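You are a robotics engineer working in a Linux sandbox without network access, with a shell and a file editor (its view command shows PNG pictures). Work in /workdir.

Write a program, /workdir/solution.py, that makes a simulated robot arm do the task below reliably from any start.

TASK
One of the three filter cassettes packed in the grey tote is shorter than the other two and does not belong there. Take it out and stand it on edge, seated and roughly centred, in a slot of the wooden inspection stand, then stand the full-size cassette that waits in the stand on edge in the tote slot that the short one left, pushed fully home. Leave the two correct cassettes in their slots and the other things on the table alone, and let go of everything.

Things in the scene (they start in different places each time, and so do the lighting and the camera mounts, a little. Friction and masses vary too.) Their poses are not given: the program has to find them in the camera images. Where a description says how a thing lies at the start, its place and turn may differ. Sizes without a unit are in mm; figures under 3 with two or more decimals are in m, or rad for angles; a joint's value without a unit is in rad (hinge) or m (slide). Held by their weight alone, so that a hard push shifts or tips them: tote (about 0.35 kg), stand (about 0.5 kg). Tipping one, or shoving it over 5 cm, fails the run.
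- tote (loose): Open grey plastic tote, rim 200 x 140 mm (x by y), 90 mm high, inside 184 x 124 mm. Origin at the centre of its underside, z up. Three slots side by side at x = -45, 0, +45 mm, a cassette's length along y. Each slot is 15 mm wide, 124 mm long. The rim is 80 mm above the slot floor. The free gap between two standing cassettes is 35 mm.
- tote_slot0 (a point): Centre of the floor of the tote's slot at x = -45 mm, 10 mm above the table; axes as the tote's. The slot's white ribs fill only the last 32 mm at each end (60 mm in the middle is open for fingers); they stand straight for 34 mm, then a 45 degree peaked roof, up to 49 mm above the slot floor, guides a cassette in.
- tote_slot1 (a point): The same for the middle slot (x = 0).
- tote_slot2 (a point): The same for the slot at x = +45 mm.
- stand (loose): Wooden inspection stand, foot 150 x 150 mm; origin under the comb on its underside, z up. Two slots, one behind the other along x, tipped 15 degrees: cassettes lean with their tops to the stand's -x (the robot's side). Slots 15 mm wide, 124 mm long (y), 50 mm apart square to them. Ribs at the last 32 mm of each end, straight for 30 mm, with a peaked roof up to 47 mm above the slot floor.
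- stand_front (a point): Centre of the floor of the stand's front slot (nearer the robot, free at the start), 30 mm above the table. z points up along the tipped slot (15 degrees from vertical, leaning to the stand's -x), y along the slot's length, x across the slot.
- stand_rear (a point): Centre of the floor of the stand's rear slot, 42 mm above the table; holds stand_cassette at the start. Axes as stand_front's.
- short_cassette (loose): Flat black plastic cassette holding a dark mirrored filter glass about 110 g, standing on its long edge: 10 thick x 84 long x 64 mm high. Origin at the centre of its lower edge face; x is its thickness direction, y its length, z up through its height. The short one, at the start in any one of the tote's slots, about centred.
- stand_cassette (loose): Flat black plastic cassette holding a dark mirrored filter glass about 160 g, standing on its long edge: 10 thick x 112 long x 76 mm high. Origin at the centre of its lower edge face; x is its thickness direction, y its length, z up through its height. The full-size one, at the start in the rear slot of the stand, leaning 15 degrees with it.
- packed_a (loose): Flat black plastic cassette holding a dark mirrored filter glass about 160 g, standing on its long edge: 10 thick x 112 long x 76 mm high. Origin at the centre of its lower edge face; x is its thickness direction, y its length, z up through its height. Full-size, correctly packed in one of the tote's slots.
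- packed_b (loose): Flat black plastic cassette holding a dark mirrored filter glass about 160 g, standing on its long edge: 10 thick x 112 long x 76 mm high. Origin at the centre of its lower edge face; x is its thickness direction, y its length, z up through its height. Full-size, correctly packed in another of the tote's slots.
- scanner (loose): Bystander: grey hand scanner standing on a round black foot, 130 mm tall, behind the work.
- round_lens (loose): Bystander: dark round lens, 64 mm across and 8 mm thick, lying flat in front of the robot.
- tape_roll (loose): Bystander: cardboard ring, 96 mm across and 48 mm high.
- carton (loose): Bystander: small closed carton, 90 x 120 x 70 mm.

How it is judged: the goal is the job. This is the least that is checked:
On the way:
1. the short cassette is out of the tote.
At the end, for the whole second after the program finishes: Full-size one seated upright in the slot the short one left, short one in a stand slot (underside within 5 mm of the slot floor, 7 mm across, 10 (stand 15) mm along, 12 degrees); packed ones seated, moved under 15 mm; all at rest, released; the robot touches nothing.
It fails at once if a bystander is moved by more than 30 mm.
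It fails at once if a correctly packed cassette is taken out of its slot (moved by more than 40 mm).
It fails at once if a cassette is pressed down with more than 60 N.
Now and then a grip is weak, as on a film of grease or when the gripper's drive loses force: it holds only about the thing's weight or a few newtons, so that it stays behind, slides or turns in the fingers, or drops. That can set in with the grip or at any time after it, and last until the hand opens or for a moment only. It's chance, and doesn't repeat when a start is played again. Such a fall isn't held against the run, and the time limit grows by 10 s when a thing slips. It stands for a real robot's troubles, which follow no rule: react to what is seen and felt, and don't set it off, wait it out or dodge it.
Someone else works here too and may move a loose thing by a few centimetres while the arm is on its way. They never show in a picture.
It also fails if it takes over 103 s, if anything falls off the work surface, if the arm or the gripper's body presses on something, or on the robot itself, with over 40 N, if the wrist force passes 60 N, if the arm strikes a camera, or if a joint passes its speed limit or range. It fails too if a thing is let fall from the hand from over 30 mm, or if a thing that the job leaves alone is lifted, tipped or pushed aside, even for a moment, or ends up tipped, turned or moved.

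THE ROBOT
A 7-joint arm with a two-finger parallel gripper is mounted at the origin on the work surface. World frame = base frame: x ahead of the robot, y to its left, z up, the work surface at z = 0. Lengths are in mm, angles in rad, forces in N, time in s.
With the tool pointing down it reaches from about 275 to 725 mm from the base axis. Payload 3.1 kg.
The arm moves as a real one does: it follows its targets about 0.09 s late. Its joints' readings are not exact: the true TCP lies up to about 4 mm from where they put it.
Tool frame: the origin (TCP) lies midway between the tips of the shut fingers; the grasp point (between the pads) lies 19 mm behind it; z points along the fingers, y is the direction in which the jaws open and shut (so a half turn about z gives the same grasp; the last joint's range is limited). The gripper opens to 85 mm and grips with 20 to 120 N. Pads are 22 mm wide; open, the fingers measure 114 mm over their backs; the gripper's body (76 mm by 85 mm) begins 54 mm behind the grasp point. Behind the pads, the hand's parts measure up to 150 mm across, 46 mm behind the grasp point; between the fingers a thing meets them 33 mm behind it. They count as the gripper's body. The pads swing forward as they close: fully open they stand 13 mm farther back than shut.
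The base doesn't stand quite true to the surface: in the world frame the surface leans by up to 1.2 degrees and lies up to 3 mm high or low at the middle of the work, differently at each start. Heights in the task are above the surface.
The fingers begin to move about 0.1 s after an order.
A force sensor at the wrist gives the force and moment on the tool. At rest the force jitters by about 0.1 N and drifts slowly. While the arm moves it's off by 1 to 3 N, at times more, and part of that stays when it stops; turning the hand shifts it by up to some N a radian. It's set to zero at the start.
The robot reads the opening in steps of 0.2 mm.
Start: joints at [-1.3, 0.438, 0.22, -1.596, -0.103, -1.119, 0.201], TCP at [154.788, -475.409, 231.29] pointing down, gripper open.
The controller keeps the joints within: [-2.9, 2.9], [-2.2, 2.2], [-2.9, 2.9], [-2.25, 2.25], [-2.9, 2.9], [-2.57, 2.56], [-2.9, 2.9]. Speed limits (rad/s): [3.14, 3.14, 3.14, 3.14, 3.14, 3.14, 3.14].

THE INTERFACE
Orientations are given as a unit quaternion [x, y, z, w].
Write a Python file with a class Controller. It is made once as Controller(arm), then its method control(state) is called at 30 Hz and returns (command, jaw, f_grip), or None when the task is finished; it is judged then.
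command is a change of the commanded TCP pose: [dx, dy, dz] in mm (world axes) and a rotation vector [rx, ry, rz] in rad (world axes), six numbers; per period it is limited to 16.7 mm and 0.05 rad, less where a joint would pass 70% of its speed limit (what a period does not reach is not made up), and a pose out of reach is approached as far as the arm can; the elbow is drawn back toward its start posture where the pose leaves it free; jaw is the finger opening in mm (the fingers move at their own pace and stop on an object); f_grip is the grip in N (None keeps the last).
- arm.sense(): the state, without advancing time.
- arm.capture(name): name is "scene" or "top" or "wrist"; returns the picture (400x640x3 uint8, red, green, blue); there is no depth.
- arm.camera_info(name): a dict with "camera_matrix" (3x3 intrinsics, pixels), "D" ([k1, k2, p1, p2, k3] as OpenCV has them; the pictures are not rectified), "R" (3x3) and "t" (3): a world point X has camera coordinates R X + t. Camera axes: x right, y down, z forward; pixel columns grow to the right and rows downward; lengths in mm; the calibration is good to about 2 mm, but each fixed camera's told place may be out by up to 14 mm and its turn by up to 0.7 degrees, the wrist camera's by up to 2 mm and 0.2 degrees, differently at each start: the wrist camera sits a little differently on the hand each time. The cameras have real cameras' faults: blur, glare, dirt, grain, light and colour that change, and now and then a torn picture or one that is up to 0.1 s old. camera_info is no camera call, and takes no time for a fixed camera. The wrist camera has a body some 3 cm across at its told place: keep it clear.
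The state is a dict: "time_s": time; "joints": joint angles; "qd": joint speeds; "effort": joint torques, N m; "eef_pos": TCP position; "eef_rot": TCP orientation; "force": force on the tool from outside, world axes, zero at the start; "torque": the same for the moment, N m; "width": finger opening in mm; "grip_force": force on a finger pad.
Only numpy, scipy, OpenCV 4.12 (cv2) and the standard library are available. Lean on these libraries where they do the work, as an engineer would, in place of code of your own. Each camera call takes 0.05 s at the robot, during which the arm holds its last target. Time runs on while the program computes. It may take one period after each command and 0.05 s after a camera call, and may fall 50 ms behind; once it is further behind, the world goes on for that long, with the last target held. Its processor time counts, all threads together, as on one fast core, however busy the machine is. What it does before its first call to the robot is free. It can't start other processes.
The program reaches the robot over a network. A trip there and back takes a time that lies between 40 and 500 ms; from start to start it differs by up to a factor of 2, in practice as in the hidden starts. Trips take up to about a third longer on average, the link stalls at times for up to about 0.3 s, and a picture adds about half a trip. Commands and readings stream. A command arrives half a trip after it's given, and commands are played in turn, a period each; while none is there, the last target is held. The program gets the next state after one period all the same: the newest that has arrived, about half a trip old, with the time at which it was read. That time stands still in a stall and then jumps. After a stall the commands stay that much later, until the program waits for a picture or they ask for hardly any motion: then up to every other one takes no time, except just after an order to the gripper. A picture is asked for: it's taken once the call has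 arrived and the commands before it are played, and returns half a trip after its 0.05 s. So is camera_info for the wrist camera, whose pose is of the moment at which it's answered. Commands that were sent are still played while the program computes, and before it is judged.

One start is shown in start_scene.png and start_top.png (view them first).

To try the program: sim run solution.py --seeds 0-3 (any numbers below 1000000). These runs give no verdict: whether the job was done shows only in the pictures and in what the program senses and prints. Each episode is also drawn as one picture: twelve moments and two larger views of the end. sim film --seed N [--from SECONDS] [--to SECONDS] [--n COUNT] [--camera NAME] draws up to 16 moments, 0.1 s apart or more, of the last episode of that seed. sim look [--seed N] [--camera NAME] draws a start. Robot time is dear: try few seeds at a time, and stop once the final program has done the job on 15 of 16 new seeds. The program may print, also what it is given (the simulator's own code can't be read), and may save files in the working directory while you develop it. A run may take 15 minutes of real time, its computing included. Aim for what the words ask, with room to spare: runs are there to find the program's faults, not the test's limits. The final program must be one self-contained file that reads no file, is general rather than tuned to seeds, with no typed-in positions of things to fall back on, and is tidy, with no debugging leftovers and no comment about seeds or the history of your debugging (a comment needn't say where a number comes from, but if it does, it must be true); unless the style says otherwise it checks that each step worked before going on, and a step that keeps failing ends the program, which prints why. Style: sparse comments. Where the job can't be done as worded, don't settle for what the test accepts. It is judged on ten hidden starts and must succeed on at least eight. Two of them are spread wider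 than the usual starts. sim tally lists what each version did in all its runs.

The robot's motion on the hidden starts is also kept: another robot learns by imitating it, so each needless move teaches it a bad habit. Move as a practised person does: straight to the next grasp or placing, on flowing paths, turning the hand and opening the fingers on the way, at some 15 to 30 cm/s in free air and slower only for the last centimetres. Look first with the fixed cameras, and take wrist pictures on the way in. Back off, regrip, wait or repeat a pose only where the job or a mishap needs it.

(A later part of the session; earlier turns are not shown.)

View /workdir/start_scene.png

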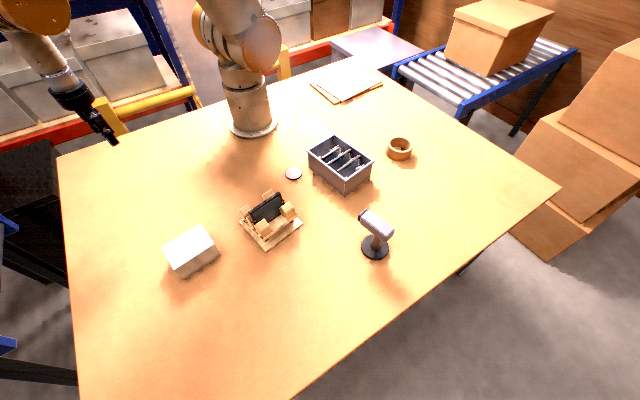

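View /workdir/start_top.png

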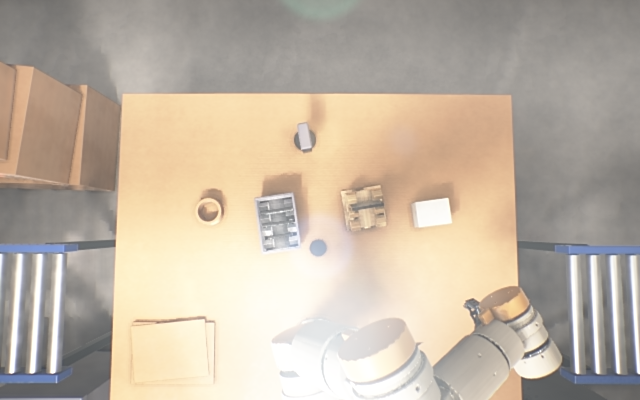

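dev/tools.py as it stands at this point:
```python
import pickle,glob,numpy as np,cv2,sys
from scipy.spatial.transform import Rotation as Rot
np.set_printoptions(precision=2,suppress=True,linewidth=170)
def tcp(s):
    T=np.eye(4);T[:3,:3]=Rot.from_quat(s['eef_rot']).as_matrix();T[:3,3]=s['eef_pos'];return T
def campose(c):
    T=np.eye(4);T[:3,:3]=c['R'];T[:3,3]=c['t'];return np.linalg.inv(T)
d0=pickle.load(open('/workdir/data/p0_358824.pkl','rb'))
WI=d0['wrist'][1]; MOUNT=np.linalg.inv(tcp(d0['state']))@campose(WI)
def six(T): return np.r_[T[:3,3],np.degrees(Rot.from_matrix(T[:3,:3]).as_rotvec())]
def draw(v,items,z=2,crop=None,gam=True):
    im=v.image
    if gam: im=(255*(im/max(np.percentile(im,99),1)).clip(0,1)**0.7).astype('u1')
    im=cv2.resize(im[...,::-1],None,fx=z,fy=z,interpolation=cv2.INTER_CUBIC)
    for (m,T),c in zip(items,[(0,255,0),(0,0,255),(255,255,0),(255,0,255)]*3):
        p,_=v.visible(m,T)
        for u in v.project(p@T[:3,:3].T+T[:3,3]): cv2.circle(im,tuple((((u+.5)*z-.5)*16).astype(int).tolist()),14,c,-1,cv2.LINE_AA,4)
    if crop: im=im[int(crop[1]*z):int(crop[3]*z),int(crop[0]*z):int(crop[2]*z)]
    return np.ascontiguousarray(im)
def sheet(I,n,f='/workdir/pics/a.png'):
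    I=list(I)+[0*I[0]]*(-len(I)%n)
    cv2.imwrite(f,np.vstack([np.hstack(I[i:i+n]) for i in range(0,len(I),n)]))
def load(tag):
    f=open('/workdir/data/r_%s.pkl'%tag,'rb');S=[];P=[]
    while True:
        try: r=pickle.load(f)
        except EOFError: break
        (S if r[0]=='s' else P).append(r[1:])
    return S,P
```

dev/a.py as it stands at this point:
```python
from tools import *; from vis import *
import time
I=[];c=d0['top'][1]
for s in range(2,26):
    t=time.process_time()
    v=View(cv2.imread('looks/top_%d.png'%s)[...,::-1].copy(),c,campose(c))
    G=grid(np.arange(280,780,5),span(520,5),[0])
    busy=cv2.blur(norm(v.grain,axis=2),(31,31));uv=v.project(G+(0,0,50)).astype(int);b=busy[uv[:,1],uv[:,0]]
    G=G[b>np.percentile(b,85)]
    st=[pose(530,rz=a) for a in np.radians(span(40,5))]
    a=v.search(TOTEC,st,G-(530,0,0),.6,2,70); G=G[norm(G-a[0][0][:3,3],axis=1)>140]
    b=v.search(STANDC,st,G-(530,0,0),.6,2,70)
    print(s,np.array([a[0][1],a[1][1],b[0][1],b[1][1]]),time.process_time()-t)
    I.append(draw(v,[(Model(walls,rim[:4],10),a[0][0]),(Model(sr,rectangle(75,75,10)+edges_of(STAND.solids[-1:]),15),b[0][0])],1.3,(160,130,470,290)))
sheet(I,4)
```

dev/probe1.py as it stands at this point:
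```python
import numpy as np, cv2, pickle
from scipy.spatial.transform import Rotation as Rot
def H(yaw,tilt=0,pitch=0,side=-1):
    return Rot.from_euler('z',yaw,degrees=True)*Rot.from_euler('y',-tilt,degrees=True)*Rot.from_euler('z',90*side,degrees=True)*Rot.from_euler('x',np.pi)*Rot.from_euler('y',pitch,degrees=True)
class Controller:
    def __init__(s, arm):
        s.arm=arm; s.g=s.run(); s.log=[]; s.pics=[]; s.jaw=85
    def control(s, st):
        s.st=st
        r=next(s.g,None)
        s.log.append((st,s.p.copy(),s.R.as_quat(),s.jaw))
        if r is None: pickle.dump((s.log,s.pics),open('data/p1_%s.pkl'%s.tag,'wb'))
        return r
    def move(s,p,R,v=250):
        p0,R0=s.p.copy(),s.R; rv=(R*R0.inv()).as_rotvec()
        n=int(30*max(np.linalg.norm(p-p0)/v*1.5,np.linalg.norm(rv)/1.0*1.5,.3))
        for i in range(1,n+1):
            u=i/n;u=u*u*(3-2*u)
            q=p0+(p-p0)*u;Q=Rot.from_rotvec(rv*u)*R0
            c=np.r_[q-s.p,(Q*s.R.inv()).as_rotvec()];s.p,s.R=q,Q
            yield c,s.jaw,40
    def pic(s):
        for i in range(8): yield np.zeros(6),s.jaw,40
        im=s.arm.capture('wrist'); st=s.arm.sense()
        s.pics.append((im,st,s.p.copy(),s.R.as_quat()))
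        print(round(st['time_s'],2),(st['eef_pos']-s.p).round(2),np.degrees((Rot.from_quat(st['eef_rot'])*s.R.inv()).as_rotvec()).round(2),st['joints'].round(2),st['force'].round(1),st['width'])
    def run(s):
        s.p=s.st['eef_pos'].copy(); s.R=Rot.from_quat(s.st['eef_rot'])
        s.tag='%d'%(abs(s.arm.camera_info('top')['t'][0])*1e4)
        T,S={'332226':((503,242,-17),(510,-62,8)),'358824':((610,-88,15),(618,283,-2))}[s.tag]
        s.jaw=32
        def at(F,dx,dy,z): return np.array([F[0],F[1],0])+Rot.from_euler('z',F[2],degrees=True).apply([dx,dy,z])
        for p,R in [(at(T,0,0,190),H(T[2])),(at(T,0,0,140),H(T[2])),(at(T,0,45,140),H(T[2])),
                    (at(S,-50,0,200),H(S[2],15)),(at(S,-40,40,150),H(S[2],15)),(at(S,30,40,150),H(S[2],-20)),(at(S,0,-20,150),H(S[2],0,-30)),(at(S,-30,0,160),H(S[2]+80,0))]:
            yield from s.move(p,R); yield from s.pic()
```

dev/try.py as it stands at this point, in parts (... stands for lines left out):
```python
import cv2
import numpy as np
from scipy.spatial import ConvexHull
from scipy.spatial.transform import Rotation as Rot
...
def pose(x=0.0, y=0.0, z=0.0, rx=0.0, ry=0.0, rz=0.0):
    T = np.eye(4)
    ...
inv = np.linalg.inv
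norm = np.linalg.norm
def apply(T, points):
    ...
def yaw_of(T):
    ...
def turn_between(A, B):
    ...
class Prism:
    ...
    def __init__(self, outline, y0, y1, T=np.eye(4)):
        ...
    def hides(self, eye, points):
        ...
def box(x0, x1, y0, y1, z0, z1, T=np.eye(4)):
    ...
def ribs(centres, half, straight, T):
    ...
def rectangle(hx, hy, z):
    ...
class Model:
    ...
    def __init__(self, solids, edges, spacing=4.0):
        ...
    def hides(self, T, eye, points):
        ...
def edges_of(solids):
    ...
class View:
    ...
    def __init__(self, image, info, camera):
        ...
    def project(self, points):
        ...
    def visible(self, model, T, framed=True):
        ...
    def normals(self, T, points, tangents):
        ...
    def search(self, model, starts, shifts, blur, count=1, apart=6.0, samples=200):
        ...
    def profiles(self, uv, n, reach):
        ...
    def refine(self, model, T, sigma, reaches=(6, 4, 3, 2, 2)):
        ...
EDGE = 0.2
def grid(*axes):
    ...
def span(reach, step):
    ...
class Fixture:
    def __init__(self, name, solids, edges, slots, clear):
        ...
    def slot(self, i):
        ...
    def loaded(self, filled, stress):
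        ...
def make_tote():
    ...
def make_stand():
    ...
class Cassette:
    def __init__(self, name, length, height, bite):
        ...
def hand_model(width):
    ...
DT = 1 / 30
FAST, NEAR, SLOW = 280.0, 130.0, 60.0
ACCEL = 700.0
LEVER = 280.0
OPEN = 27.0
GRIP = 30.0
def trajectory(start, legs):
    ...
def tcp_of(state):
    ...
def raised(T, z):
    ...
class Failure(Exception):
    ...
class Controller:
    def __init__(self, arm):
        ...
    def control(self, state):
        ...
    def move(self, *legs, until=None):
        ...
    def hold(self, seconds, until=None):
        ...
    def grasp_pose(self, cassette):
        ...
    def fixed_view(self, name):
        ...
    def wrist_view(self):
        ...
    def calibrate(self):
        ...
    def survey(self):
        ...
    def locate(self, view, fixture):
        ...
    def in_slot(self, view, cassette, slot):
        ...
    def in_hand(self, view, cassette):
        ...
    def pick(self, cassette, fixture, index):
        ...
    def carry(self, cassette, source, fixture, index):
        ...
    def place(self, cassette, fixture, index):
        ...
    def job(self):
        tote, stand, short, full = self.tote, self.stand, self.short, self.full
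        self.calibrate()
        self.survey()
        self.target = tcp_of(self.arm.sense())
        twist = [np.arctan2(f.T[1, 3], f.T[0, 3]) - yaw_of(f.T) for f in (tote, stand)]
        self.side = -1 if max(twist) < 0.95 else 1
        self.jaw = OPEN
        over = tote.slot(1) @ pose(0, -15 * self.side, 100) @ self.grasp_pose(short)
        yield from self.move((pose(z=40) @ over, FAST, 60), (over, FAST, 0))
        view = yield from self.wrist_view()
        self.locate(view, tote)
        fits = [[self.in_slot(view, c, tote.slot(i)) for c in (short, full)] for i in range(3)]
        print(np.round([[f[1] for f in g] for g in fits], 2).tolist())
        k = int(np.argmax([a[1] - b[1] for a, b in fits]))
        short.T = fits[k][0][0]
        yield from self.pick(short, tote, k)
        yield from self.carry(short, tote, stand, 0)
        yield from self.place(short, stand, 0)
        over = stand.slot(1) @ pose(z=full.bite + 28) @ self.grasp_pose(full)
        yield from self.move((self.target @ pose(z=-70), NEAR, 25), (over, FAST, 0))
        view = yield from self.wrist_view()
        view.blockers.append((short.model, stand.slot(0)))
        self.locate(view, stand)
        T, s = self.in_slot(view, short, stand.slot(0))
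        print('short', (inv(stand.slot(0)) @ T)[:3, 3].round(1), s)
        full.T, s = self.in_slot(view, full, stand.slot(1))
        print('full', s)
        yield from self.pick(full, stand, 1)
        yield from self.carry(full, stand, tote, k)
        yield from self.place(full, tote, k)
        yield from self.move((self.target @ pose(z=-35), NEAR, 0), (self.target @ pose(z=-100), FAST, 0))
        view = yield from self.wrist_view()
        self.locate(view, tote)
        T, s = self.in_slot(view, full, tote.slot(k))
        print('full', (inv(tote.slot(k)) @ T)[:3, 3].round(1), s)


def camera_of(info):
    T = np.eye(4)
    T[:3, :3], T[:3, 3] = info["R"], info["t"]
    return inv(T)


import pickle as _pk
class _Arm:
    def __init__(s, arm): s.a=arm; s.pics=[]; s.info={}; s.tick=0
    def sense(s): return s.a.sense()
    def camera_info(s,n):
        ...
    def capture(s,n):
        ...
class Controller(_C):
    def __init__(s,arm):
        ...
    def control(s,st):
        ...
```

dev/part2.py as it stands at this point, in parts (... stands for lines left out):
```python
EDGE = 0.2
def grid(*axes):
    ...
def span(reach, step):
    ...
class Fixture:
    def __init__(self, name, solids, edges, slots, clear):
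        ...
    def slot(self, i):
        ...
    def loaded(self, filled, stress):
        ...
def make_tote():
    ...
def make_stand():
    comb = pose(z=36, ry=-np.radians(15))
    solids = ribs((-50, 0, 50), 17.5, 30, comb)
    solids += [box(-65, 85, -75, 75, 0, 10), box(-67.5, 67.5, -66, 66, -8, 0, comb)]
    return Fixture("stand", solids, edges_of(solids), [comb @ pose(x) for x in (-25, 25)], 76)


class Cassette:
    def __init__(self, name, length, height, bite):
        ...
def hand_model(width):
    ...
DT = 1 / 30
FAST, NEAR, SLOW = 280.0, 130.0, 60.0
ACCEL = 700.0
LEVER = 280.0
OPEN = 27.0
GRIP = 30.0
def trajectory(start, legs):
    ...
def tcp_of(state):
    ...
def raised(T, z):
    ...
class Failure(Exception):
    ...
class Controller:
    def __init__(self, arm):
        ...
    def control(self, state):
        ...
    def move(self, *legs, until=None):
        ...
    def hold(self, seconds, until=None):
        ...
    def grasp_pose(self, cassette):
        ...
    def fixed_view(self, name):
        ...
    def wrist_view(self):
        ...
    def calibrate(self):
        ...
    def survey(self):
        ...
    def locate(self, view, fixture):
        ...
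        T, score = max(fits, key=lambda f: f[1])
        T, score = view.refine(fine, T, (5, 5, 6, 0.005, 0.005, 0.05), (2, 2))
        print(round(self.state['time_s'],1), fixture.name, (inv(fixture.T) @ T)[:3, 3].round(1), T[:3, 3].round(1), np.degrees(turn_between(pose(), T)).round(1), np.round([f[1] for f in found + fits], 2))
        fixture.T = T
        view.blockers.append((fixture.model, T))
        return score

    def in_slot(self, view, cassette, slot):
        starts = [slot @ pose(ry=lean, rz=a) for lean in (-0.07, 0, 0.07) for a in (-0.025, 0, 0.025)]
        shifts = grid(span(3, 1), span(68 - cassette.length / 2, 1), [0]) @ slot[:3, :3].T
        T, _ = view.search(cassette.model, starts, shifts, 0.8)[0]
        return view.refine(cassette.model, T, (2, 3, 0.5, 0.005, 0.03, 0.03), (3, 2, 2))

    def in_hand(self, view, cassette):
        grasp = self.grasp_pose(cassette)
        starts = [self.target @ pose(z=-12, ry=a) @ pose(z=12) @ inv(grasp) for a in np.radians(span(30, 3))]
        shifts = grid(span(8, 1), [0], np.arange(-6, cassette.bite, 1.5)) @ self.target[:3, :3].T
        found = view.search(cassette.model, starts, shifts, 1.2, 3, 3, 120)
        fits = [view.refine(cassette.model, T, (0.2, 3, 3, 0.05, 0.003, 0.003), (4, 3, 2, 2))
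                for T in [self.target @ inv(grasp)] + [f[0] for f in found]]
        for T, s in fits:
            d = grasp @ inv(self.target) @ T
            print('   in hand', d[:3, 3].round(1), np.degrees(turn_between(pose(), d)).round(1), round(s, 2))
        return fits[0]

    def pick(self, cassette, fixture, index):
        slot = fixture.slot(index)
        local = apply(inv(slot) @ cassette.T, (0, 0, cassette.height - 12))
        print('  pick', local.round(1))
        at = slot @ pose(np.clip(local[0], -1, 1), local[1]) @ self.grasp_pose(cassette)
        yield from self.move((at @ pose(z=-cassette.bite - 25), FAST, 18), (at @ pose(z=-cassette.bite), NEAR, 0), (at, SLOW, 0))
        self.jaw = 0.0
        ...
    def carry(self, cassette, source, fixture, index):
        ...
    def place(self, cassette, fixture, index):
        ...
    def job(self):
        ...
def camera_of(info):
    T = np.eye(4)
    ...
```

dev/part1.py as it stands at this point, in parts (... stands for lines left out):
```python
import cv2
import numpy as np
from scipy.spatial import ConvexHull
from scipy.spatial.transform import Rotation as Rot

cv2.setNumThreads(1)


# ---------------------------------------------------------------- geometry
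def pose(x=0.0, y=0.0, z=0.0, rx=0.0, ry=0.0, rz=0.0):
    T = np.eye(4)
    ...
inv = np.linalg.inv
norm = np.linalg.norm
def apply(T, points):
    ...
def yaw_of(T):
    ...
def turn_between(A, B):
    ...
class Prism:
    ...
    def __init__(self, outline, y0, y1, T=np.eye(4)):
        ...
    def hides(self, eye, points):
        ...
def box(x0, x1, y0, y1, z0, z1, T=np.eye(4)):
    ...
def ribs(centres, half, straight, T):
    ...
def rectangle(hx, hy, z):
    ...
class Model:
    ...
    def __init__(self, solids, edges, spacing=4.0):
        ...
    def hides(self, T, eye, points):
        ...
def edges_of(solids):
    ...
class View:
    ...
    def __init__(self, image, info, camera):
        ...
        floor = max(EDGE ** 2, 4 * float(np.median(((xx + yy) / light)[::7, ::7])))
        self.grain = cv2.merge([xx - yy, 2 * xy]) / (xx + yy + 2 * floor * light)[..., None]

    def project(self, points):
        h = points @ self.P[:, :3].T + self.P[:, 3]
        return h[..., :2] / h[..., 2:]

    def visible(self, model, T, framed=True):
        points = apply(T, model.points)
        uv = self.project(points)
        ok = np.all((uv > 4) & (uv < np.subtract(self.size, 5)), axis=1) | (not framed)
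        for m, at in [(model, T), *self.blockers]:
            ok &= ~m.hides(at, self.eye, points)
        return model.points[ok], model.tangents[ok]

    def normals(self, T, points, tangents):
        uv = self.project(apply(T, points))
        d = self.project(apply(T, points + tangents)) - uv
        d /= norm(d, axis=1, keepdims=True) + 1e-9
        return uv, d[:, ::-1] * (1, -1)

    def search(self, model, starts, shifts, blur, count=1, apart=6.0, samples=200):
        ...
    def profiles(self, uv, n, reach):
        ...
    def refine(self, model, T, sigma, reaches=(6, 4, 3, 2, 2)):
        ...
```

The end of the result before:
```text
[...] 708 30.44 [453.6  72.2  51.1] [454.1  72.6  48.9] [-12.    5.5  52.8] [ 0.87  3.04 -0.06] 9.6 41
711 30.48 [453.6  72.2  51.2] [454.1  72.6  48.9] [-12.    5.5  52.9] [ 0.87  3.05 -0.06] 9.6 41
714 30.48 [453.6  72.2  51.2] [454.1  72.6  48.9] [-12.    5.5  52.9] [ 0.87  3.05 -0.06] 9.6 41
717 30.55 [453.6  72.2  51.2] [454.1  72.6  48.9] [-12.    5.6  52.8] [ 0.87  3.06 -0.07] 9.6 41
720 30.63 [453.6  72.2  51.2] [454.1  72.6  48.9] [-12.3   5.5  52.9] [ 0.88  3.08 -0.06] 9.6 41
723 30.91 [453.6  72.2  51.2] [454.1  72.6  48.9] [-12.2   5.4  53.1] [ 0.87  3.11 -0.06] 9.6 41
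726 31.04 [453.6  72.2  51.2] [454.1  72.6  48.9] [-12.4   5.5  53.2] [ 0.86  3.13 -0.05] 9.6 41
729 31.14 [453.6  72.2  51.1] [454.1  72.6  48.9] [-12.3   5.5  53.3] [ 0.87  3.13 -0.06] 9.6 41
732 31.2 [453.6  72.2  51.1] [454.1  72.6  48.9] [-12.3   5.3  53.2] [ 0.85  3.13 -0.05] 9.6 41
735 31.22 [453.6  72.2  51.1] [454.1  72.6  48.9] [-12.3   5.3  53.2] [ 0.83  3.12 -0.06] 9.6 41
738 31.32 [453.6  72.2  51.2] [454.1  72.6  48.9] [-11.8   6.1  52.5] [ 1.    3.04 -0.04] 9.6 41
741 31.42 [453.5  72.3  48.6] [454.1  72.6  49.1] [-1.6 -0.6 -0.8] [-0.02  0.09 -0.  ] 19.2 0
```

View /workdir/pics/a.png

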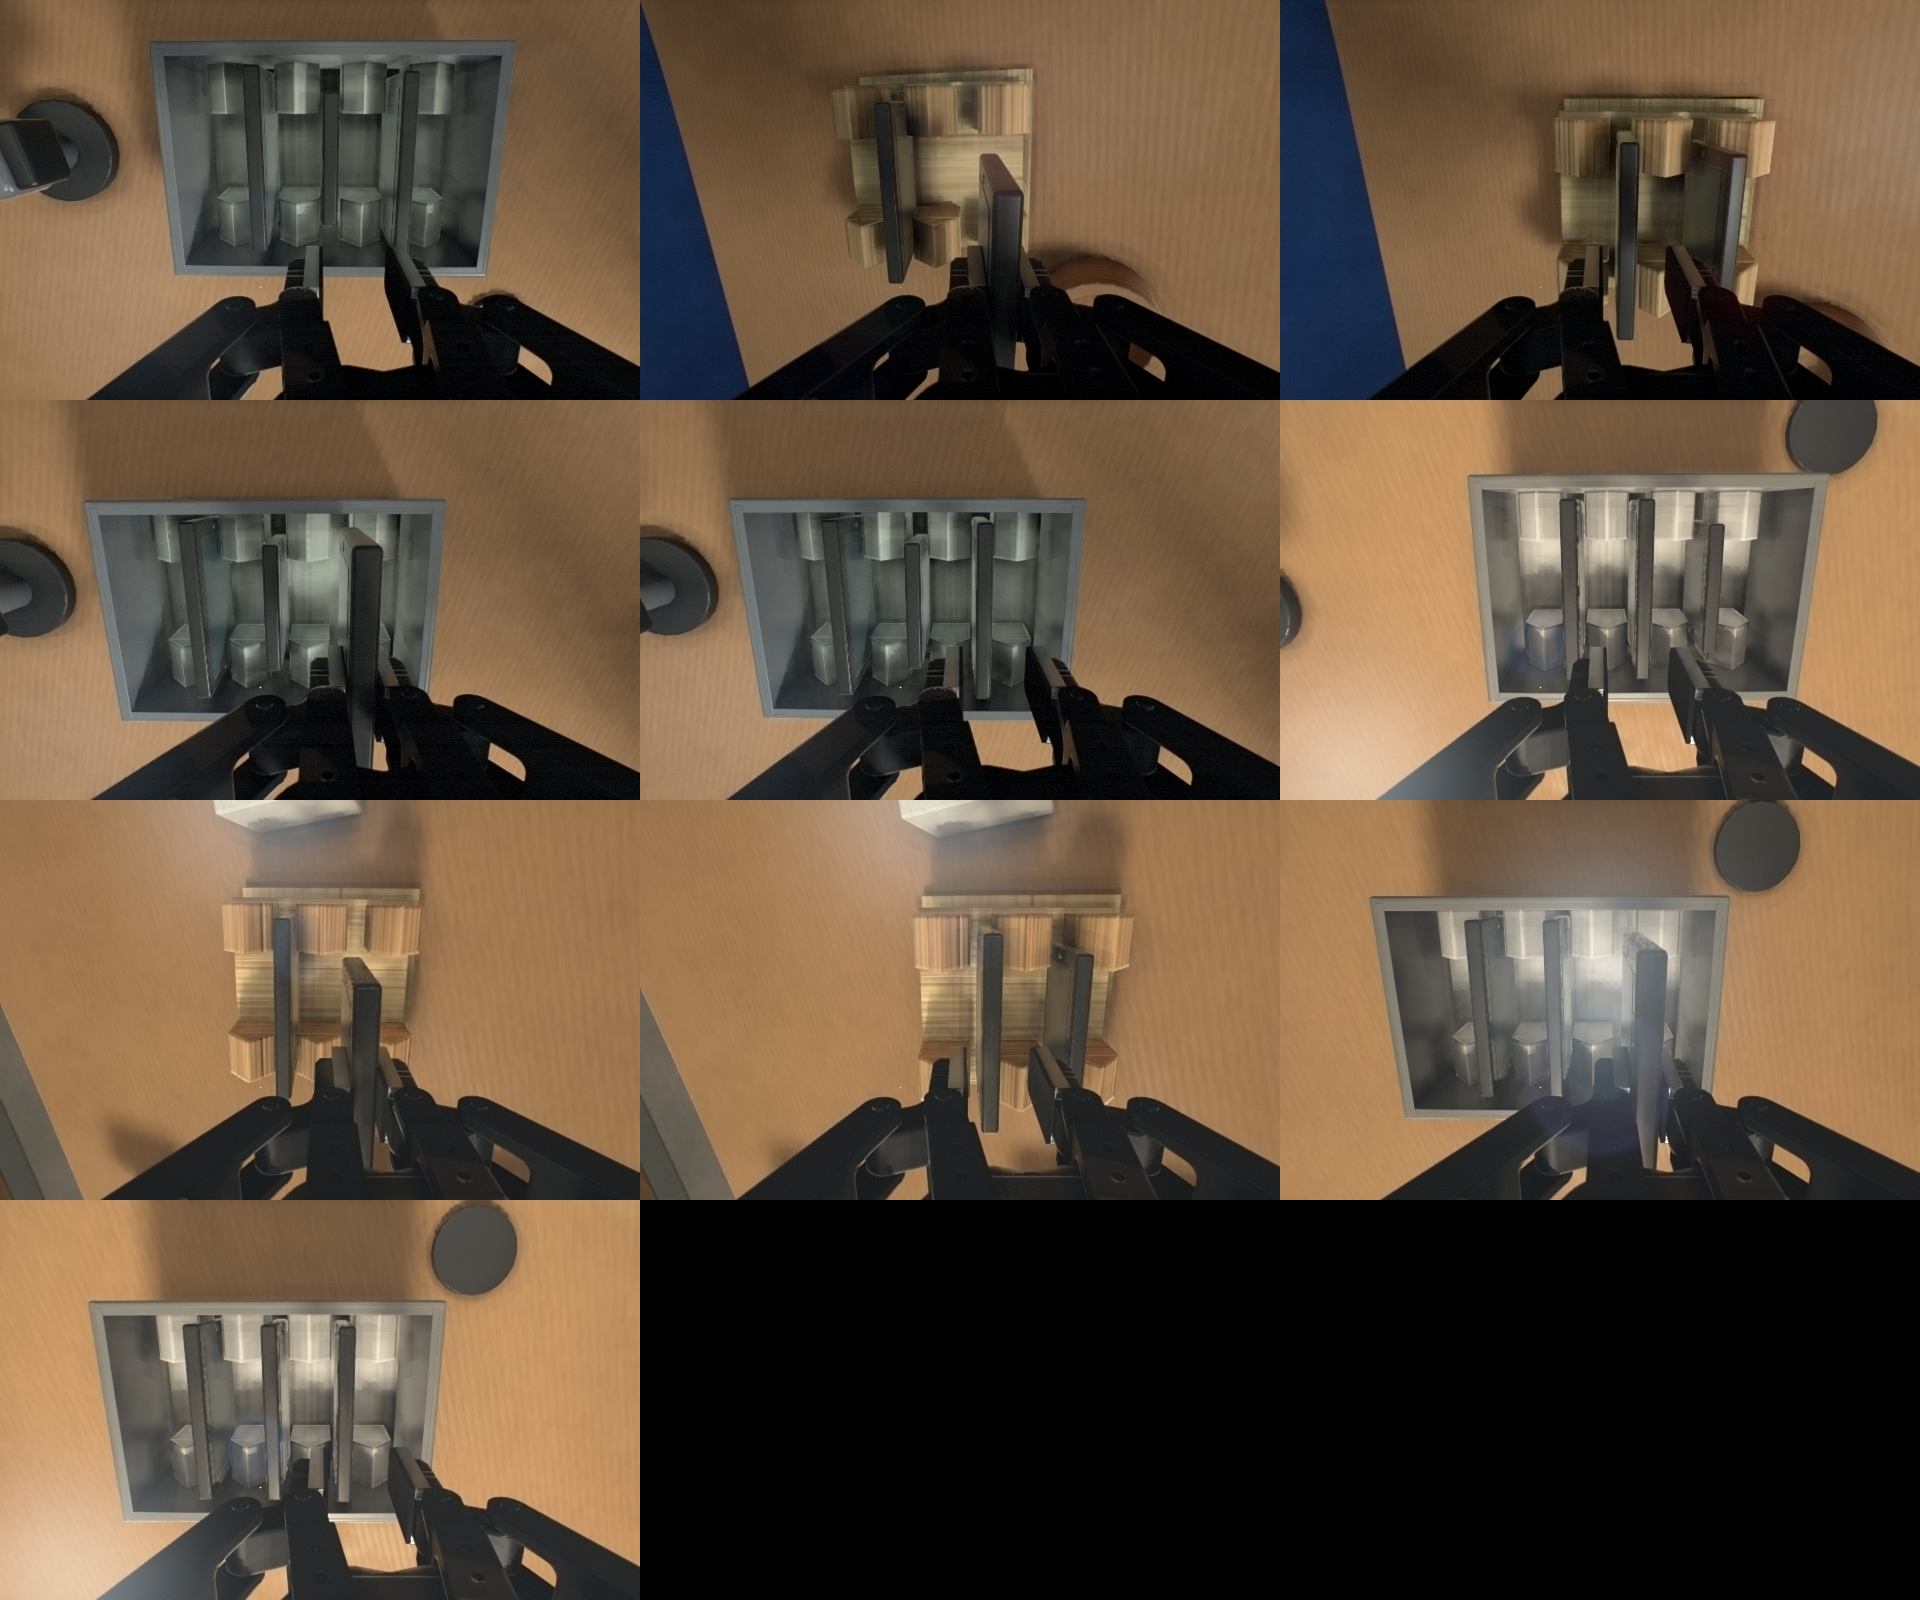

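```bash
cd /workdir; cat dev/part1.py dev/part2.py > dev/sol.py; cat > dev/a.py <<'E'
from tools import *; from sol import *
COMB=pose(z=36,ry=-np.radians(15))
sr=ribs((-50,0,50),17.5,30,COMB); cs=[box(-7,7,-58,58,0,76,COMB@pose(23))]
ex=[box(-65,85,-75,75,0,10),box(-67.5,67.5,-66,66,-8,0,COMB)]
M=Model(sr+cs+ex,edges_of(sr),3)
V=[]
for tag,S in {'332226':(505,-63,7.5),'358824':(629,268,-3.5)}.items():
    for im,st,_,_ in pickle.load(open('data/p1_%s.pkl'%tag,'rb'))[1][3:]: V.append((im,st,S,0))
for tag,S in {'17361':(521,-250,-16.5),'358824':(629,266,-3.5)}.items():
    for k,p in enumerate(load(tag)[1][3:5]): V.append((p[0][1],p[0][2],S,k+1))
F=[];I=[]
for im,st,S,k in V:
    v=View(im,WI,tcp(st)@MOUNT); v.blockers.append((hand_model(st['width'])[1],tcp(st)))
    if k==1: v.blockers.append((Model([box(-44,44,-6,6,-30,41)],M.solids[0].edges),tcp(st)))
    r=max((v.refine(M,pose(S[0]+dx,S[1]+dy,0,rz=np.radians(S[2])),(10,10,6,.02,.02,.05),(6,4,3,2,2,2,2)) for dx in (-3,0,3) for dy in (-3,0,3)),key=lambda r:r[1])
    print(six(r[0]@pose(z=60)),r[1]);F.append((v,r[0]))
    if k:I.append(draw(v,[(M,r[0]),(Model(M.solids,edges_of(ex)),r[0])],3,(180,55,510,315)))
sheet(I,2)
def sc(edges,sol):
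    m=Model(sr+cs+sol,edges,2);t=[]
    for v,T in F:
        p,tg=v.visible(m,T)
        if len(p)<3: continue
        g=v.profiles(*v.normals(T,p,tg),0)[:,0]; t+=list(np.sqrt(g))
    return np.mean(t)
def foot(p): return box(p[0],p[1],-p[2],p[2],0,p[3])
def plate(p): return box(p[0],p[1],-p[2],p[2],p[3],0,COMB)
r=sorted([(sc(edges_of([foot(p)]),[foot(p),ex[1]]),p) for p in [(c-75,c+75,75,h) for c in range(6,15) for h in range(6,16)]])[::-1];print(r[:5])
r=sorted([(sc(edges_of([plate(p)]),[plate(p),ex[0]]),p) for p in [(-a,a,b,-h) for a in (66,67.5,68.5,70) for b in range(62,72) for h in (6,8,10,12)]])[::-1];print(r[:5])
r=[]
for half in (16.5,17,17.5,18):
  for st in (28,29,30,31,32):
    sr=ribs((-50,0,50),half,st,COMB); r.append((sc(edges_of(sr),ex),half,st))
print(sorted(r)[::-1][:5])
E
OMP_NUM_THREADS=1 python3 dev/a.py
```

View /workdir/pics/a.png

```text
[506.99 -62.48  63.32  -0.67   0.3    7.39] 0.6391539931303292
[504.69 -63.47  58.88  -0.78   0.31   7.4 ] 0.6331073089369634
[505.65 -65.2   62.1    0.84   0.17   7.37] 0.727274380415251
[506.13 -61.25  61.55   0.8   -0.03   7.64] 0.7069144833291261
[505.02 -63.36  59.59   0.4    0.32   7.51] 0.5990375833010808
[630.85 266.39  56.84  -0.03   1.65  -3.62] 0.6324008900242774
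[631.7  269.23  58.93   0.34   1.61  -3.46] 0.6291956998249425
[629.41 267.82  56.75   0.27   1.25  -3.22] 0.6147768781316271
[632.07 270.49  59.63   0.62   1.1   -3.2 ] 0.6435313424259846
[628.57 267.97  59.57   0.12   0.99  -3.34] 0.6708235141843873
[ 522.68 -249.36   54.73   -1.03   -0.5   -16.28] 0.6173685212779028
[ 521.86 -249.72   55.48    1.55   -0.54  -15.94] 0.5754864613995792
[632.26 266.83  54.67   0.12   1.93  -3.92] 0.6466549120738251
[631.81 266.33  54.77   0.17   1.62  -3.81] 0.579172791608584
[(np.float32(0.75344646), (-69, 81, 75, 9)), (np.float32(0.7510984), (-69, 81, 75, 8)), (np.float32(0.7484373), (-69, 81, 75, 7)), (np.float32(0.74632835), (-69, 81, 75, 10)), (np.float32(0.74328864), (-69, 81, 75, 6))]
[(np.float32(0.7738455), (-67.5, 67.5, 66, -10)), (np.float32(0.7665265), (-67.5, 67.5, 66, -12)), (np.float32(0.7534886), (-67.5, 67.5, 66, -8)), (np.float32(0.74631226), (-67.5, 67.5, 66, -6)), (np.float32(0.7371913), (-67.5, 67.5, 62, -10))]
[(np.float32(0.77671635), 17.5, 30), (np.float32(0.7638025), 18, 29), (np.float32(0.7637439), 17.5, 29), (np.float32(0.75889915), 17, 31), (np.float32(0.7564048), 17.5, 31)]
```

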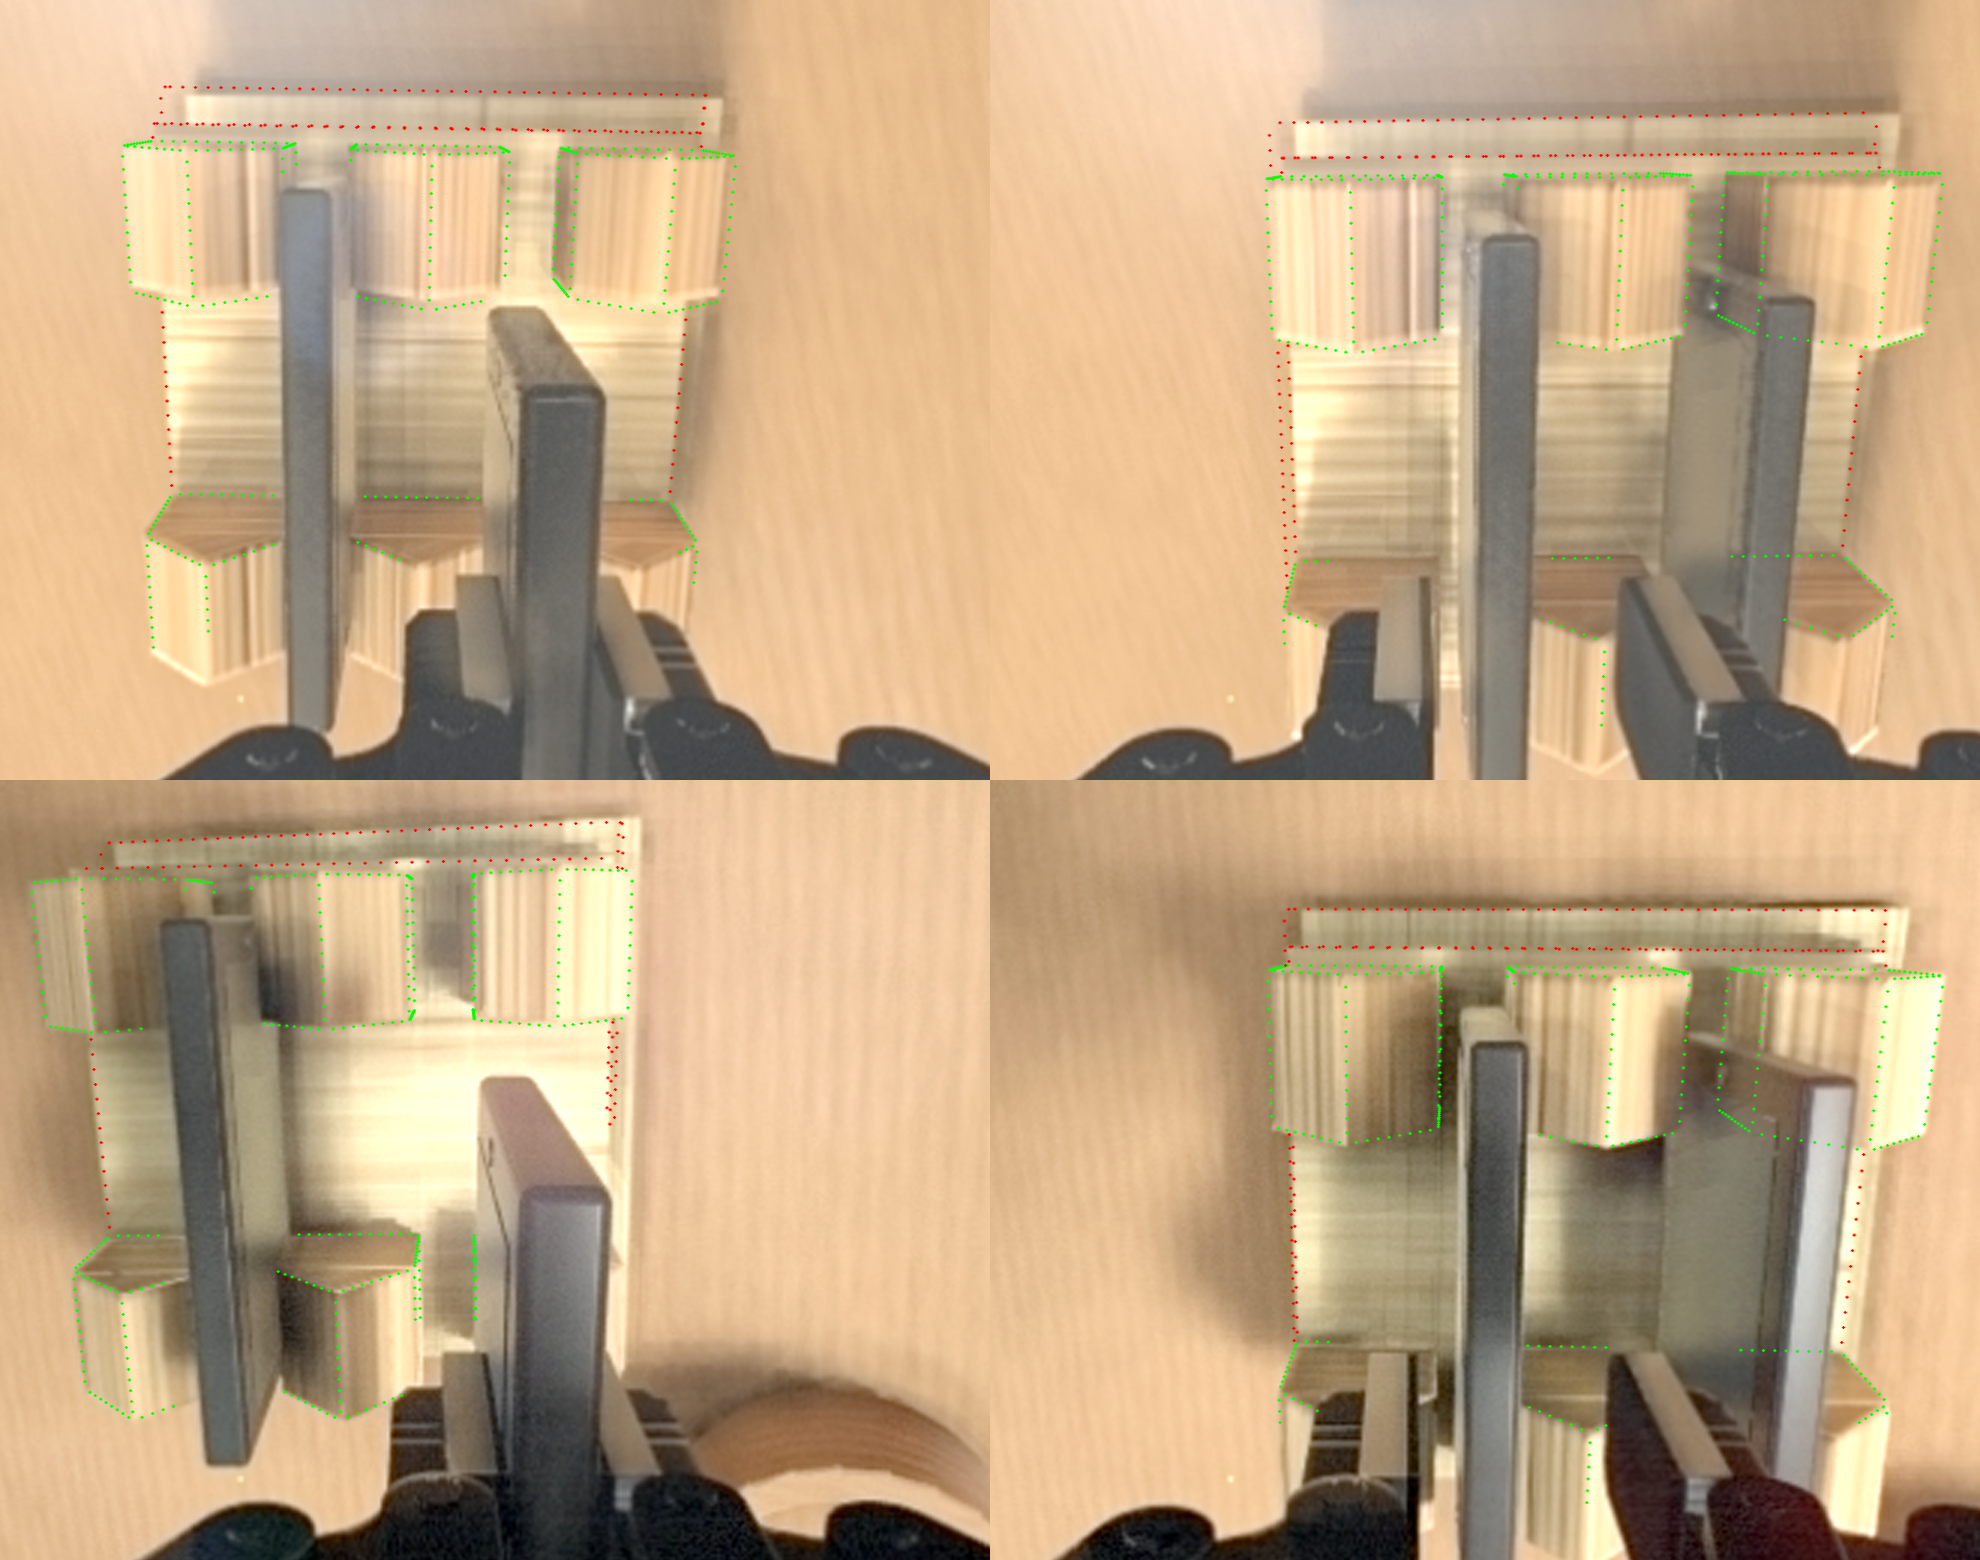

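```bash
cd /workdir; python3 - <<'E'
s=open('dev/a.py').read()
s=s[:s.index("r=sorted([(sc(edges_of([foot")]
s+='''
def tot(p):
    so=ribs((-50,0,50),17.5,30,COMB)+[foot(p),plate((-p[4],p[4],p[5],-p[6]))]
    m=Model(so+cs,edges_of(so),3)
    return np.mean([v.refine(m,T,(5,5,6,.02,.02,.05),(3,2,2))[1] for v,T in F])
p=np.array([-70,80,75,9,67.5,66,10.]);b=tot(p)
for it in range(2):
  for k in range(7):
    for d in (-2,2,-1,1):
        q=p.copy();q[k]+=d;t=tot(q)
        if t>b:p,b=q,t
  print(p,b)
'''
open('dev/b.py','w').write(s)
s=open('dev/sol.py').read()
i=s.index("        yield from self.carry(short, tote, stand, 0)"); j=s.index("\n\ndef camera_of")
s=s[:i]+'''        self.grip=20.
        yield from self.move((self.target @ pose(z=-3), SLOW, 0))
        for jaw in (0,4,6,7,7.5,8,8.5,8.8,9.1,9.4,9.7,10,10.3):
            self.jaw=jaw
            yield from self.hold(0.9)
            print(jaw,self.state['width'],self.state['grip_force'],self.state['force'].round(1))
'''+s[j:]
open('dev/try.py','w').write(s)
E
OMP_NUM_THREADS=1 python3 dev/b.py | tail -2; sim run dev/try.py --seeds 2
```

```text
[-70.   80.   75.    6.   67.5  66.   11. ] 0.6651610233428996
[-70.   80.   75.    8.   67.5  66.   11. ] 0.6652413025192468
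seed 2: ran (23.09 s, 0.41 s of it while the program computed)
  peaks (forces smoothed over 0.04 s; joint_speed as a share of its limit): {'wrist_N': 3.94, 'joint_speed': 0.31}
  printed:
    pads [-2.56 -0.49 -0.49] 0.8791664467532537
    top tote [510.  60.] -15.0 0.38018426299095154 0.22676436603069305
    top stand [ 530. -250.] -15.0 0.33657756447792053 0.20551307499408722
    6.9 tote [-12.4   0.2  -2.4] [498.1  63.4  -2.4] [  0.3   0.5 -14.5] [0.44 0.27 0.24 0.23 0.72 0.48 0.42 0.43]
    [[0.74, 0.73], [0.69, 0.69], [0.68, 0.73]]
      pick [ -0.7 -15.2  52. ]
      grip 9.62 36.3977587223053 [ 0.5 -0.9 -1.5]
    0 9.62 36.330347657203674 [-0.2 -0.7 -1.9]
    4 9.62 36.33220374584198 [-0.3 -0.5 -1.4]
    6 9.62 36.33295655250549 [-0.  -0.7 -1.8]
    7 9.62 36.33151710033417 [-0.3 -0.7 -1.7]
    7.5 9.62 36.33244872093201 [-0.1 -0.7 -1.8]
    8 9.62 36.332529187202454 [ 0.1 -0.5 -1.9]
    8.5 9.62 36.33270978927612 [-0.1 -0.4 -1.5]
    8.8 9.62 36.3335645198822 [ 0.  -0.4 -1.5]
    9.1 9.62 36.33383274078369 [-0.1 -0.4 -1.7]
    9.4 9.62 36.33476257324219 [-0.1 -0.1 -1.5]
    9.7 9.805 19.035026729106903 [-0.3  0.  -1.5]
    10 9.99 0.36050185561180115 [-0.4 -0.8 -0.5]
    10.3 10.36 0.00730533676687628 [-0.5 -0.3 -0.3]
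    Done.
seed 2 drawn, picture: /workdir/pics/film_7_2.png
1 run
```

```bash
cd /workdir; python3 - <<'E'
s=open('dev/part2.py').read()
s=s.replace("box(-65, 85, -75, 75, 0, 10), box(-67.5, 67.5, -66, 66, -8, 0, comb)","box(-70, 80, -75, 75, 0, 8), box(-67.5, 67.5, -66, 66, -10, 0, comb)")
i=s.index("    def in_slot"); j=s.index("    def in_hand")
s=s[:i]+'''    def in_slot(self, view, cassette, slot):
        starts = [slot @ pose(ry=lean, rz=a) for lean in (-0.07, 0, 0.07) for a in (-0.025, 0, 0.025)]
        T, _ = view.search(cassette.model, starts, np.outer(span(3, 0.5), slot[:3, 0]), 0.8)[0]
        # Its top is a plain strip with a cross edge at each end and none between.
        ys = span(90, 0.5)
        strength, hidden = [], False
        for x in (-2, 0, 2):
            points = grid([x], ys, [cassette.height])
            strength.append(view.profiles(*view.normals(T, points, np.array([[1.0, 0, 0]])), 0)[:, 0])
            hidden = hidden | ~view.shows(apply(T, points))
        strength = np.where(hidden, 0, np.median(strength, axis=0))
        edge = strength / (strength + 1.5 * EDGE)
        end = np.where(hidden, 0.35, 0.8 * maximum_filter1d(edge, 5) + 0.2 * edge)
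        half = cassette.length - 1
        score = np.sqrt(end[:-2 * half] * end[2 * half:]) - maximum_filter1d(edge, 2 * half - 15)[half:-half]
        T = T @ pose(y=ys[half + score.argmax()])
        T, fit = view.refine(cassette.model, T, (2, 1, 0.3, 0.005, 0.03, 0.03), (3, 2, 2))
        return T, score.max(), fit

'''+s[j:]
open('dev/part2.py','w').write(s)
s=open('dev/part1.py').read()
i=s.index("    def visible"); j=s.index("    def normals")
s=s[:i]+'''    def shows(self, points, framed=True):
        uv = self.project(points)
        ok = np.all((uv > 4) & (uv < np.subtract(self.size, 5)), axis=1) | (not framed)
        for model, T in self.blockers:
            ok &= ~model.hides(T, self.eye, points)
        return ok

    def visible(self, model, T, framed=True):
        points = apply(T, model.points)
        ok = self.shows(points, framed) & ~model.hides(T, self.eye, points)
        return model.points[ok], model.tangents[ok]

'''+s[j:]
s=s.replace("from scipy.spatial import","from scipy.ndimage import maximum_filter1d\nfrom scipy.spatial import")
open('dev/part1.py','w').write(s)
E
cat dev/part1.py dev/part2.py > dev/sol.py; cat > dev/a.py <<'E'
from tools import *; from sol import *
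V=[]
for tag,S in {'332226':(493,237,-17),'358824':(615,-104,15)}.items():
    for im,st,_,_ in pickle.load(open('data/p1_%s.pkl'%tag,'rb'))[1][:3]: V.append((im,st,S))
for tag,S in {'17361':(498,63,-15),'358824':(615,-104,15)}.items():
    P=load(tag)[1]
    for p in (P[2],P[6]): V.append((p[0][1],p[0][2],S))
c=Controller(None)
for im,st,S in V:
    v=View(im,WI,tcp(st)@MOUNT); v.blockers.append((hand_model(st['width'])[1],tcp(st)));c.state=st
    c.tote.T=pose(S[0],S[1],rz=np.radians(S[2]));c.locate(v,c.tote)
    for k in (c.short,c.full):
        print('    ',*[np.r_[(inv(c.tote.slot(i))@r[0])[:2,3].round(0),r[1:]] for i in range(3) for r in [c.in_slot(v,k,c.tote.slot(i))]])
E
OMP_NUM_THREADS=1 python3 dev/a.py
```

```text
5.7 tote [-0.8  0.9  3.8] [492.5 238.1   3.8] [  0.3   0.2 -16.8] [0.44 0.24 0.24 0.23 0.66 0.45 0.47 0.5 ]
     [-1.   49.    0.11  0.48] [-0.   20.    0.03  0.66] [ 0.   -2.    0.25  0.77]
     [-0.    1.    0.13  0.82] [-0.    1.    0.5   0.79] [ 3.   11.    0.14  0.73]
7.3 tote [0.8 0.  4.3] [493.8 236.8   4.3] [ -0.1   0.2 -16.9] [0.39 0.28 0.26 0.25 0.65 0.43 0.37 0.41]
     [ -4.   -11.     0.16   0.78] [  0.   -13.     0.19   0.63] [-0.   -2.    0.17  0.82]
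     [-1.    2.    0.18  0.82] [ 0.   -1.    0.26  0.61] [ 2.   16.    0.05  0.57]
8.7 tote [ 0.  -1.9  3.5] [492.5 235.2   3.5] [  0.5   0.4 -17.1] [0.3  0.17 0.16 0.16 0.65 0.47 0.43 0.33]
     [ -1.   -16.     0.06   0.65] [ -0.   -15.     0.17   0.66] [ 0.   -1.    0.31  0.85]
     [-1.    1.    0.52  0.75] [0.   2.   0.43 0.58] [ -2.   -15.    -0.31   0.62]
4.5 tote [ 0.1 -0.7 -3.8] [ 615.3 -104.6   -3.8] [-0.4  0.4 15.1] [0.41 0.27 0.23 0.22 0.73 0.46 0.37 0.42]
     [ -1.   -13.     0.14   0.8 ] [-0.   -1.    0.39  0.7 ] [  1.   -18.     0.13   0.67]
     [-1.    1.    0.26  0.86] [ 1.   10.    0.08  0.57] [ 0.   -4.    0.51  0.73]
5.9 tote [ 2.2  0.1 -1.7] [ 617.1 -103.3   -1.7] [ 0.5  0.5 15.1] [0.41 0.23 0.23 0.21 0.71 0.38 0.48 0.51]
     [ -1.   -13.     0.21   0.75] [ 1.   -1.    0.51  0.7 ] [ 2.   42.    0.11  0.4 ]
     [-1.    2.    0.27  0.85] [-3.   11.   -0.12  0.54] [ 0.   -0.    0.25  0.77]
7.2 tote [ 0.9  1.4 -2.8] [ 615.5 -102.4   -2.8] [ 0.5  1.  15. ] [0.24 0.16 0.15 0.14 0.73 0.55 0.38 0.43]
     [ -1.   -15.     0.1    0.74] [ 0.   -1.    0.42  0.77] [ 1.   15.    0.16  0.62]
     [-1.    1.    0.3   0.78] [-3.   16.   -0.15  0.5 ] [ 0.   -2.    0.2   0.83]
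6.9 tote [ 0.5  2.9 -1.8] [499.2  65.6  -1.8] [  0.2   0.4 -14.5] [0.39 0.3  0.25 0.23 0.72 0.49 0.5  0.37]
     [-1.   -1.    0.33  0.72] [-0.   19.    0.18  0.52] [  0.   -16.     0.14   0.69]
     [-1.   13.    0.32  0.7 ] [-0.   -2.    0.59  0.67] [ 0.   -2.    0.25  0.74]
33.6 tote [ 0.4  1.2 -2. ] [498.7  64.1  -2. ] [  0.4   0.2 -14.6] [0.45 0.26 0.21 0.2  0.74 0.49 0.42 0.45]
     [-1.  34.   0.1  0.5] [ 0.   47.    0.15  0.5 ] [ -0.   -14.     0.21   0.55]
     [-1.    1.    0.24  0.71] [ 0.   -2.    0.21  0.67] [ 0.   -2.    0.36  0.74]
6.5 tote [ 1.7  2.3 -3.3] [ 616.1 -101.3   -3.3] [ 0.7  0.8 15. ] [0.36 0.2  0.18 0.17 0.68 0.43 0.4  0.48]
     [ -1.   -13.     0.19   0.75] [ 0.   -2.    0.41  0.71] [ 1.   16.    0.06  0.51]
     [-1.    2.    0.2   0.84] [ 1.   14.   -0.09  0.8 ] [ 0.   -0.    0.35  0.74]
33.7 tote [ 1.5  1.  -2.9] [ 616.2 -102.7   -2.9] [ 0.   0.6 15.1] [0.42 0.28 0.23 0.21 0.72 0.49 0.44 0.35]
     [ 0.   21.    0.05  0.65] [ 0.   -2.    0.55  0.77] [  1.   -14.     0.17   0.69]
     [ 1.   -1.    0.55  0.75] [ 3.   10.   -0.21  0.65] [ 1.   -1.    0.34  0.7 ]
```

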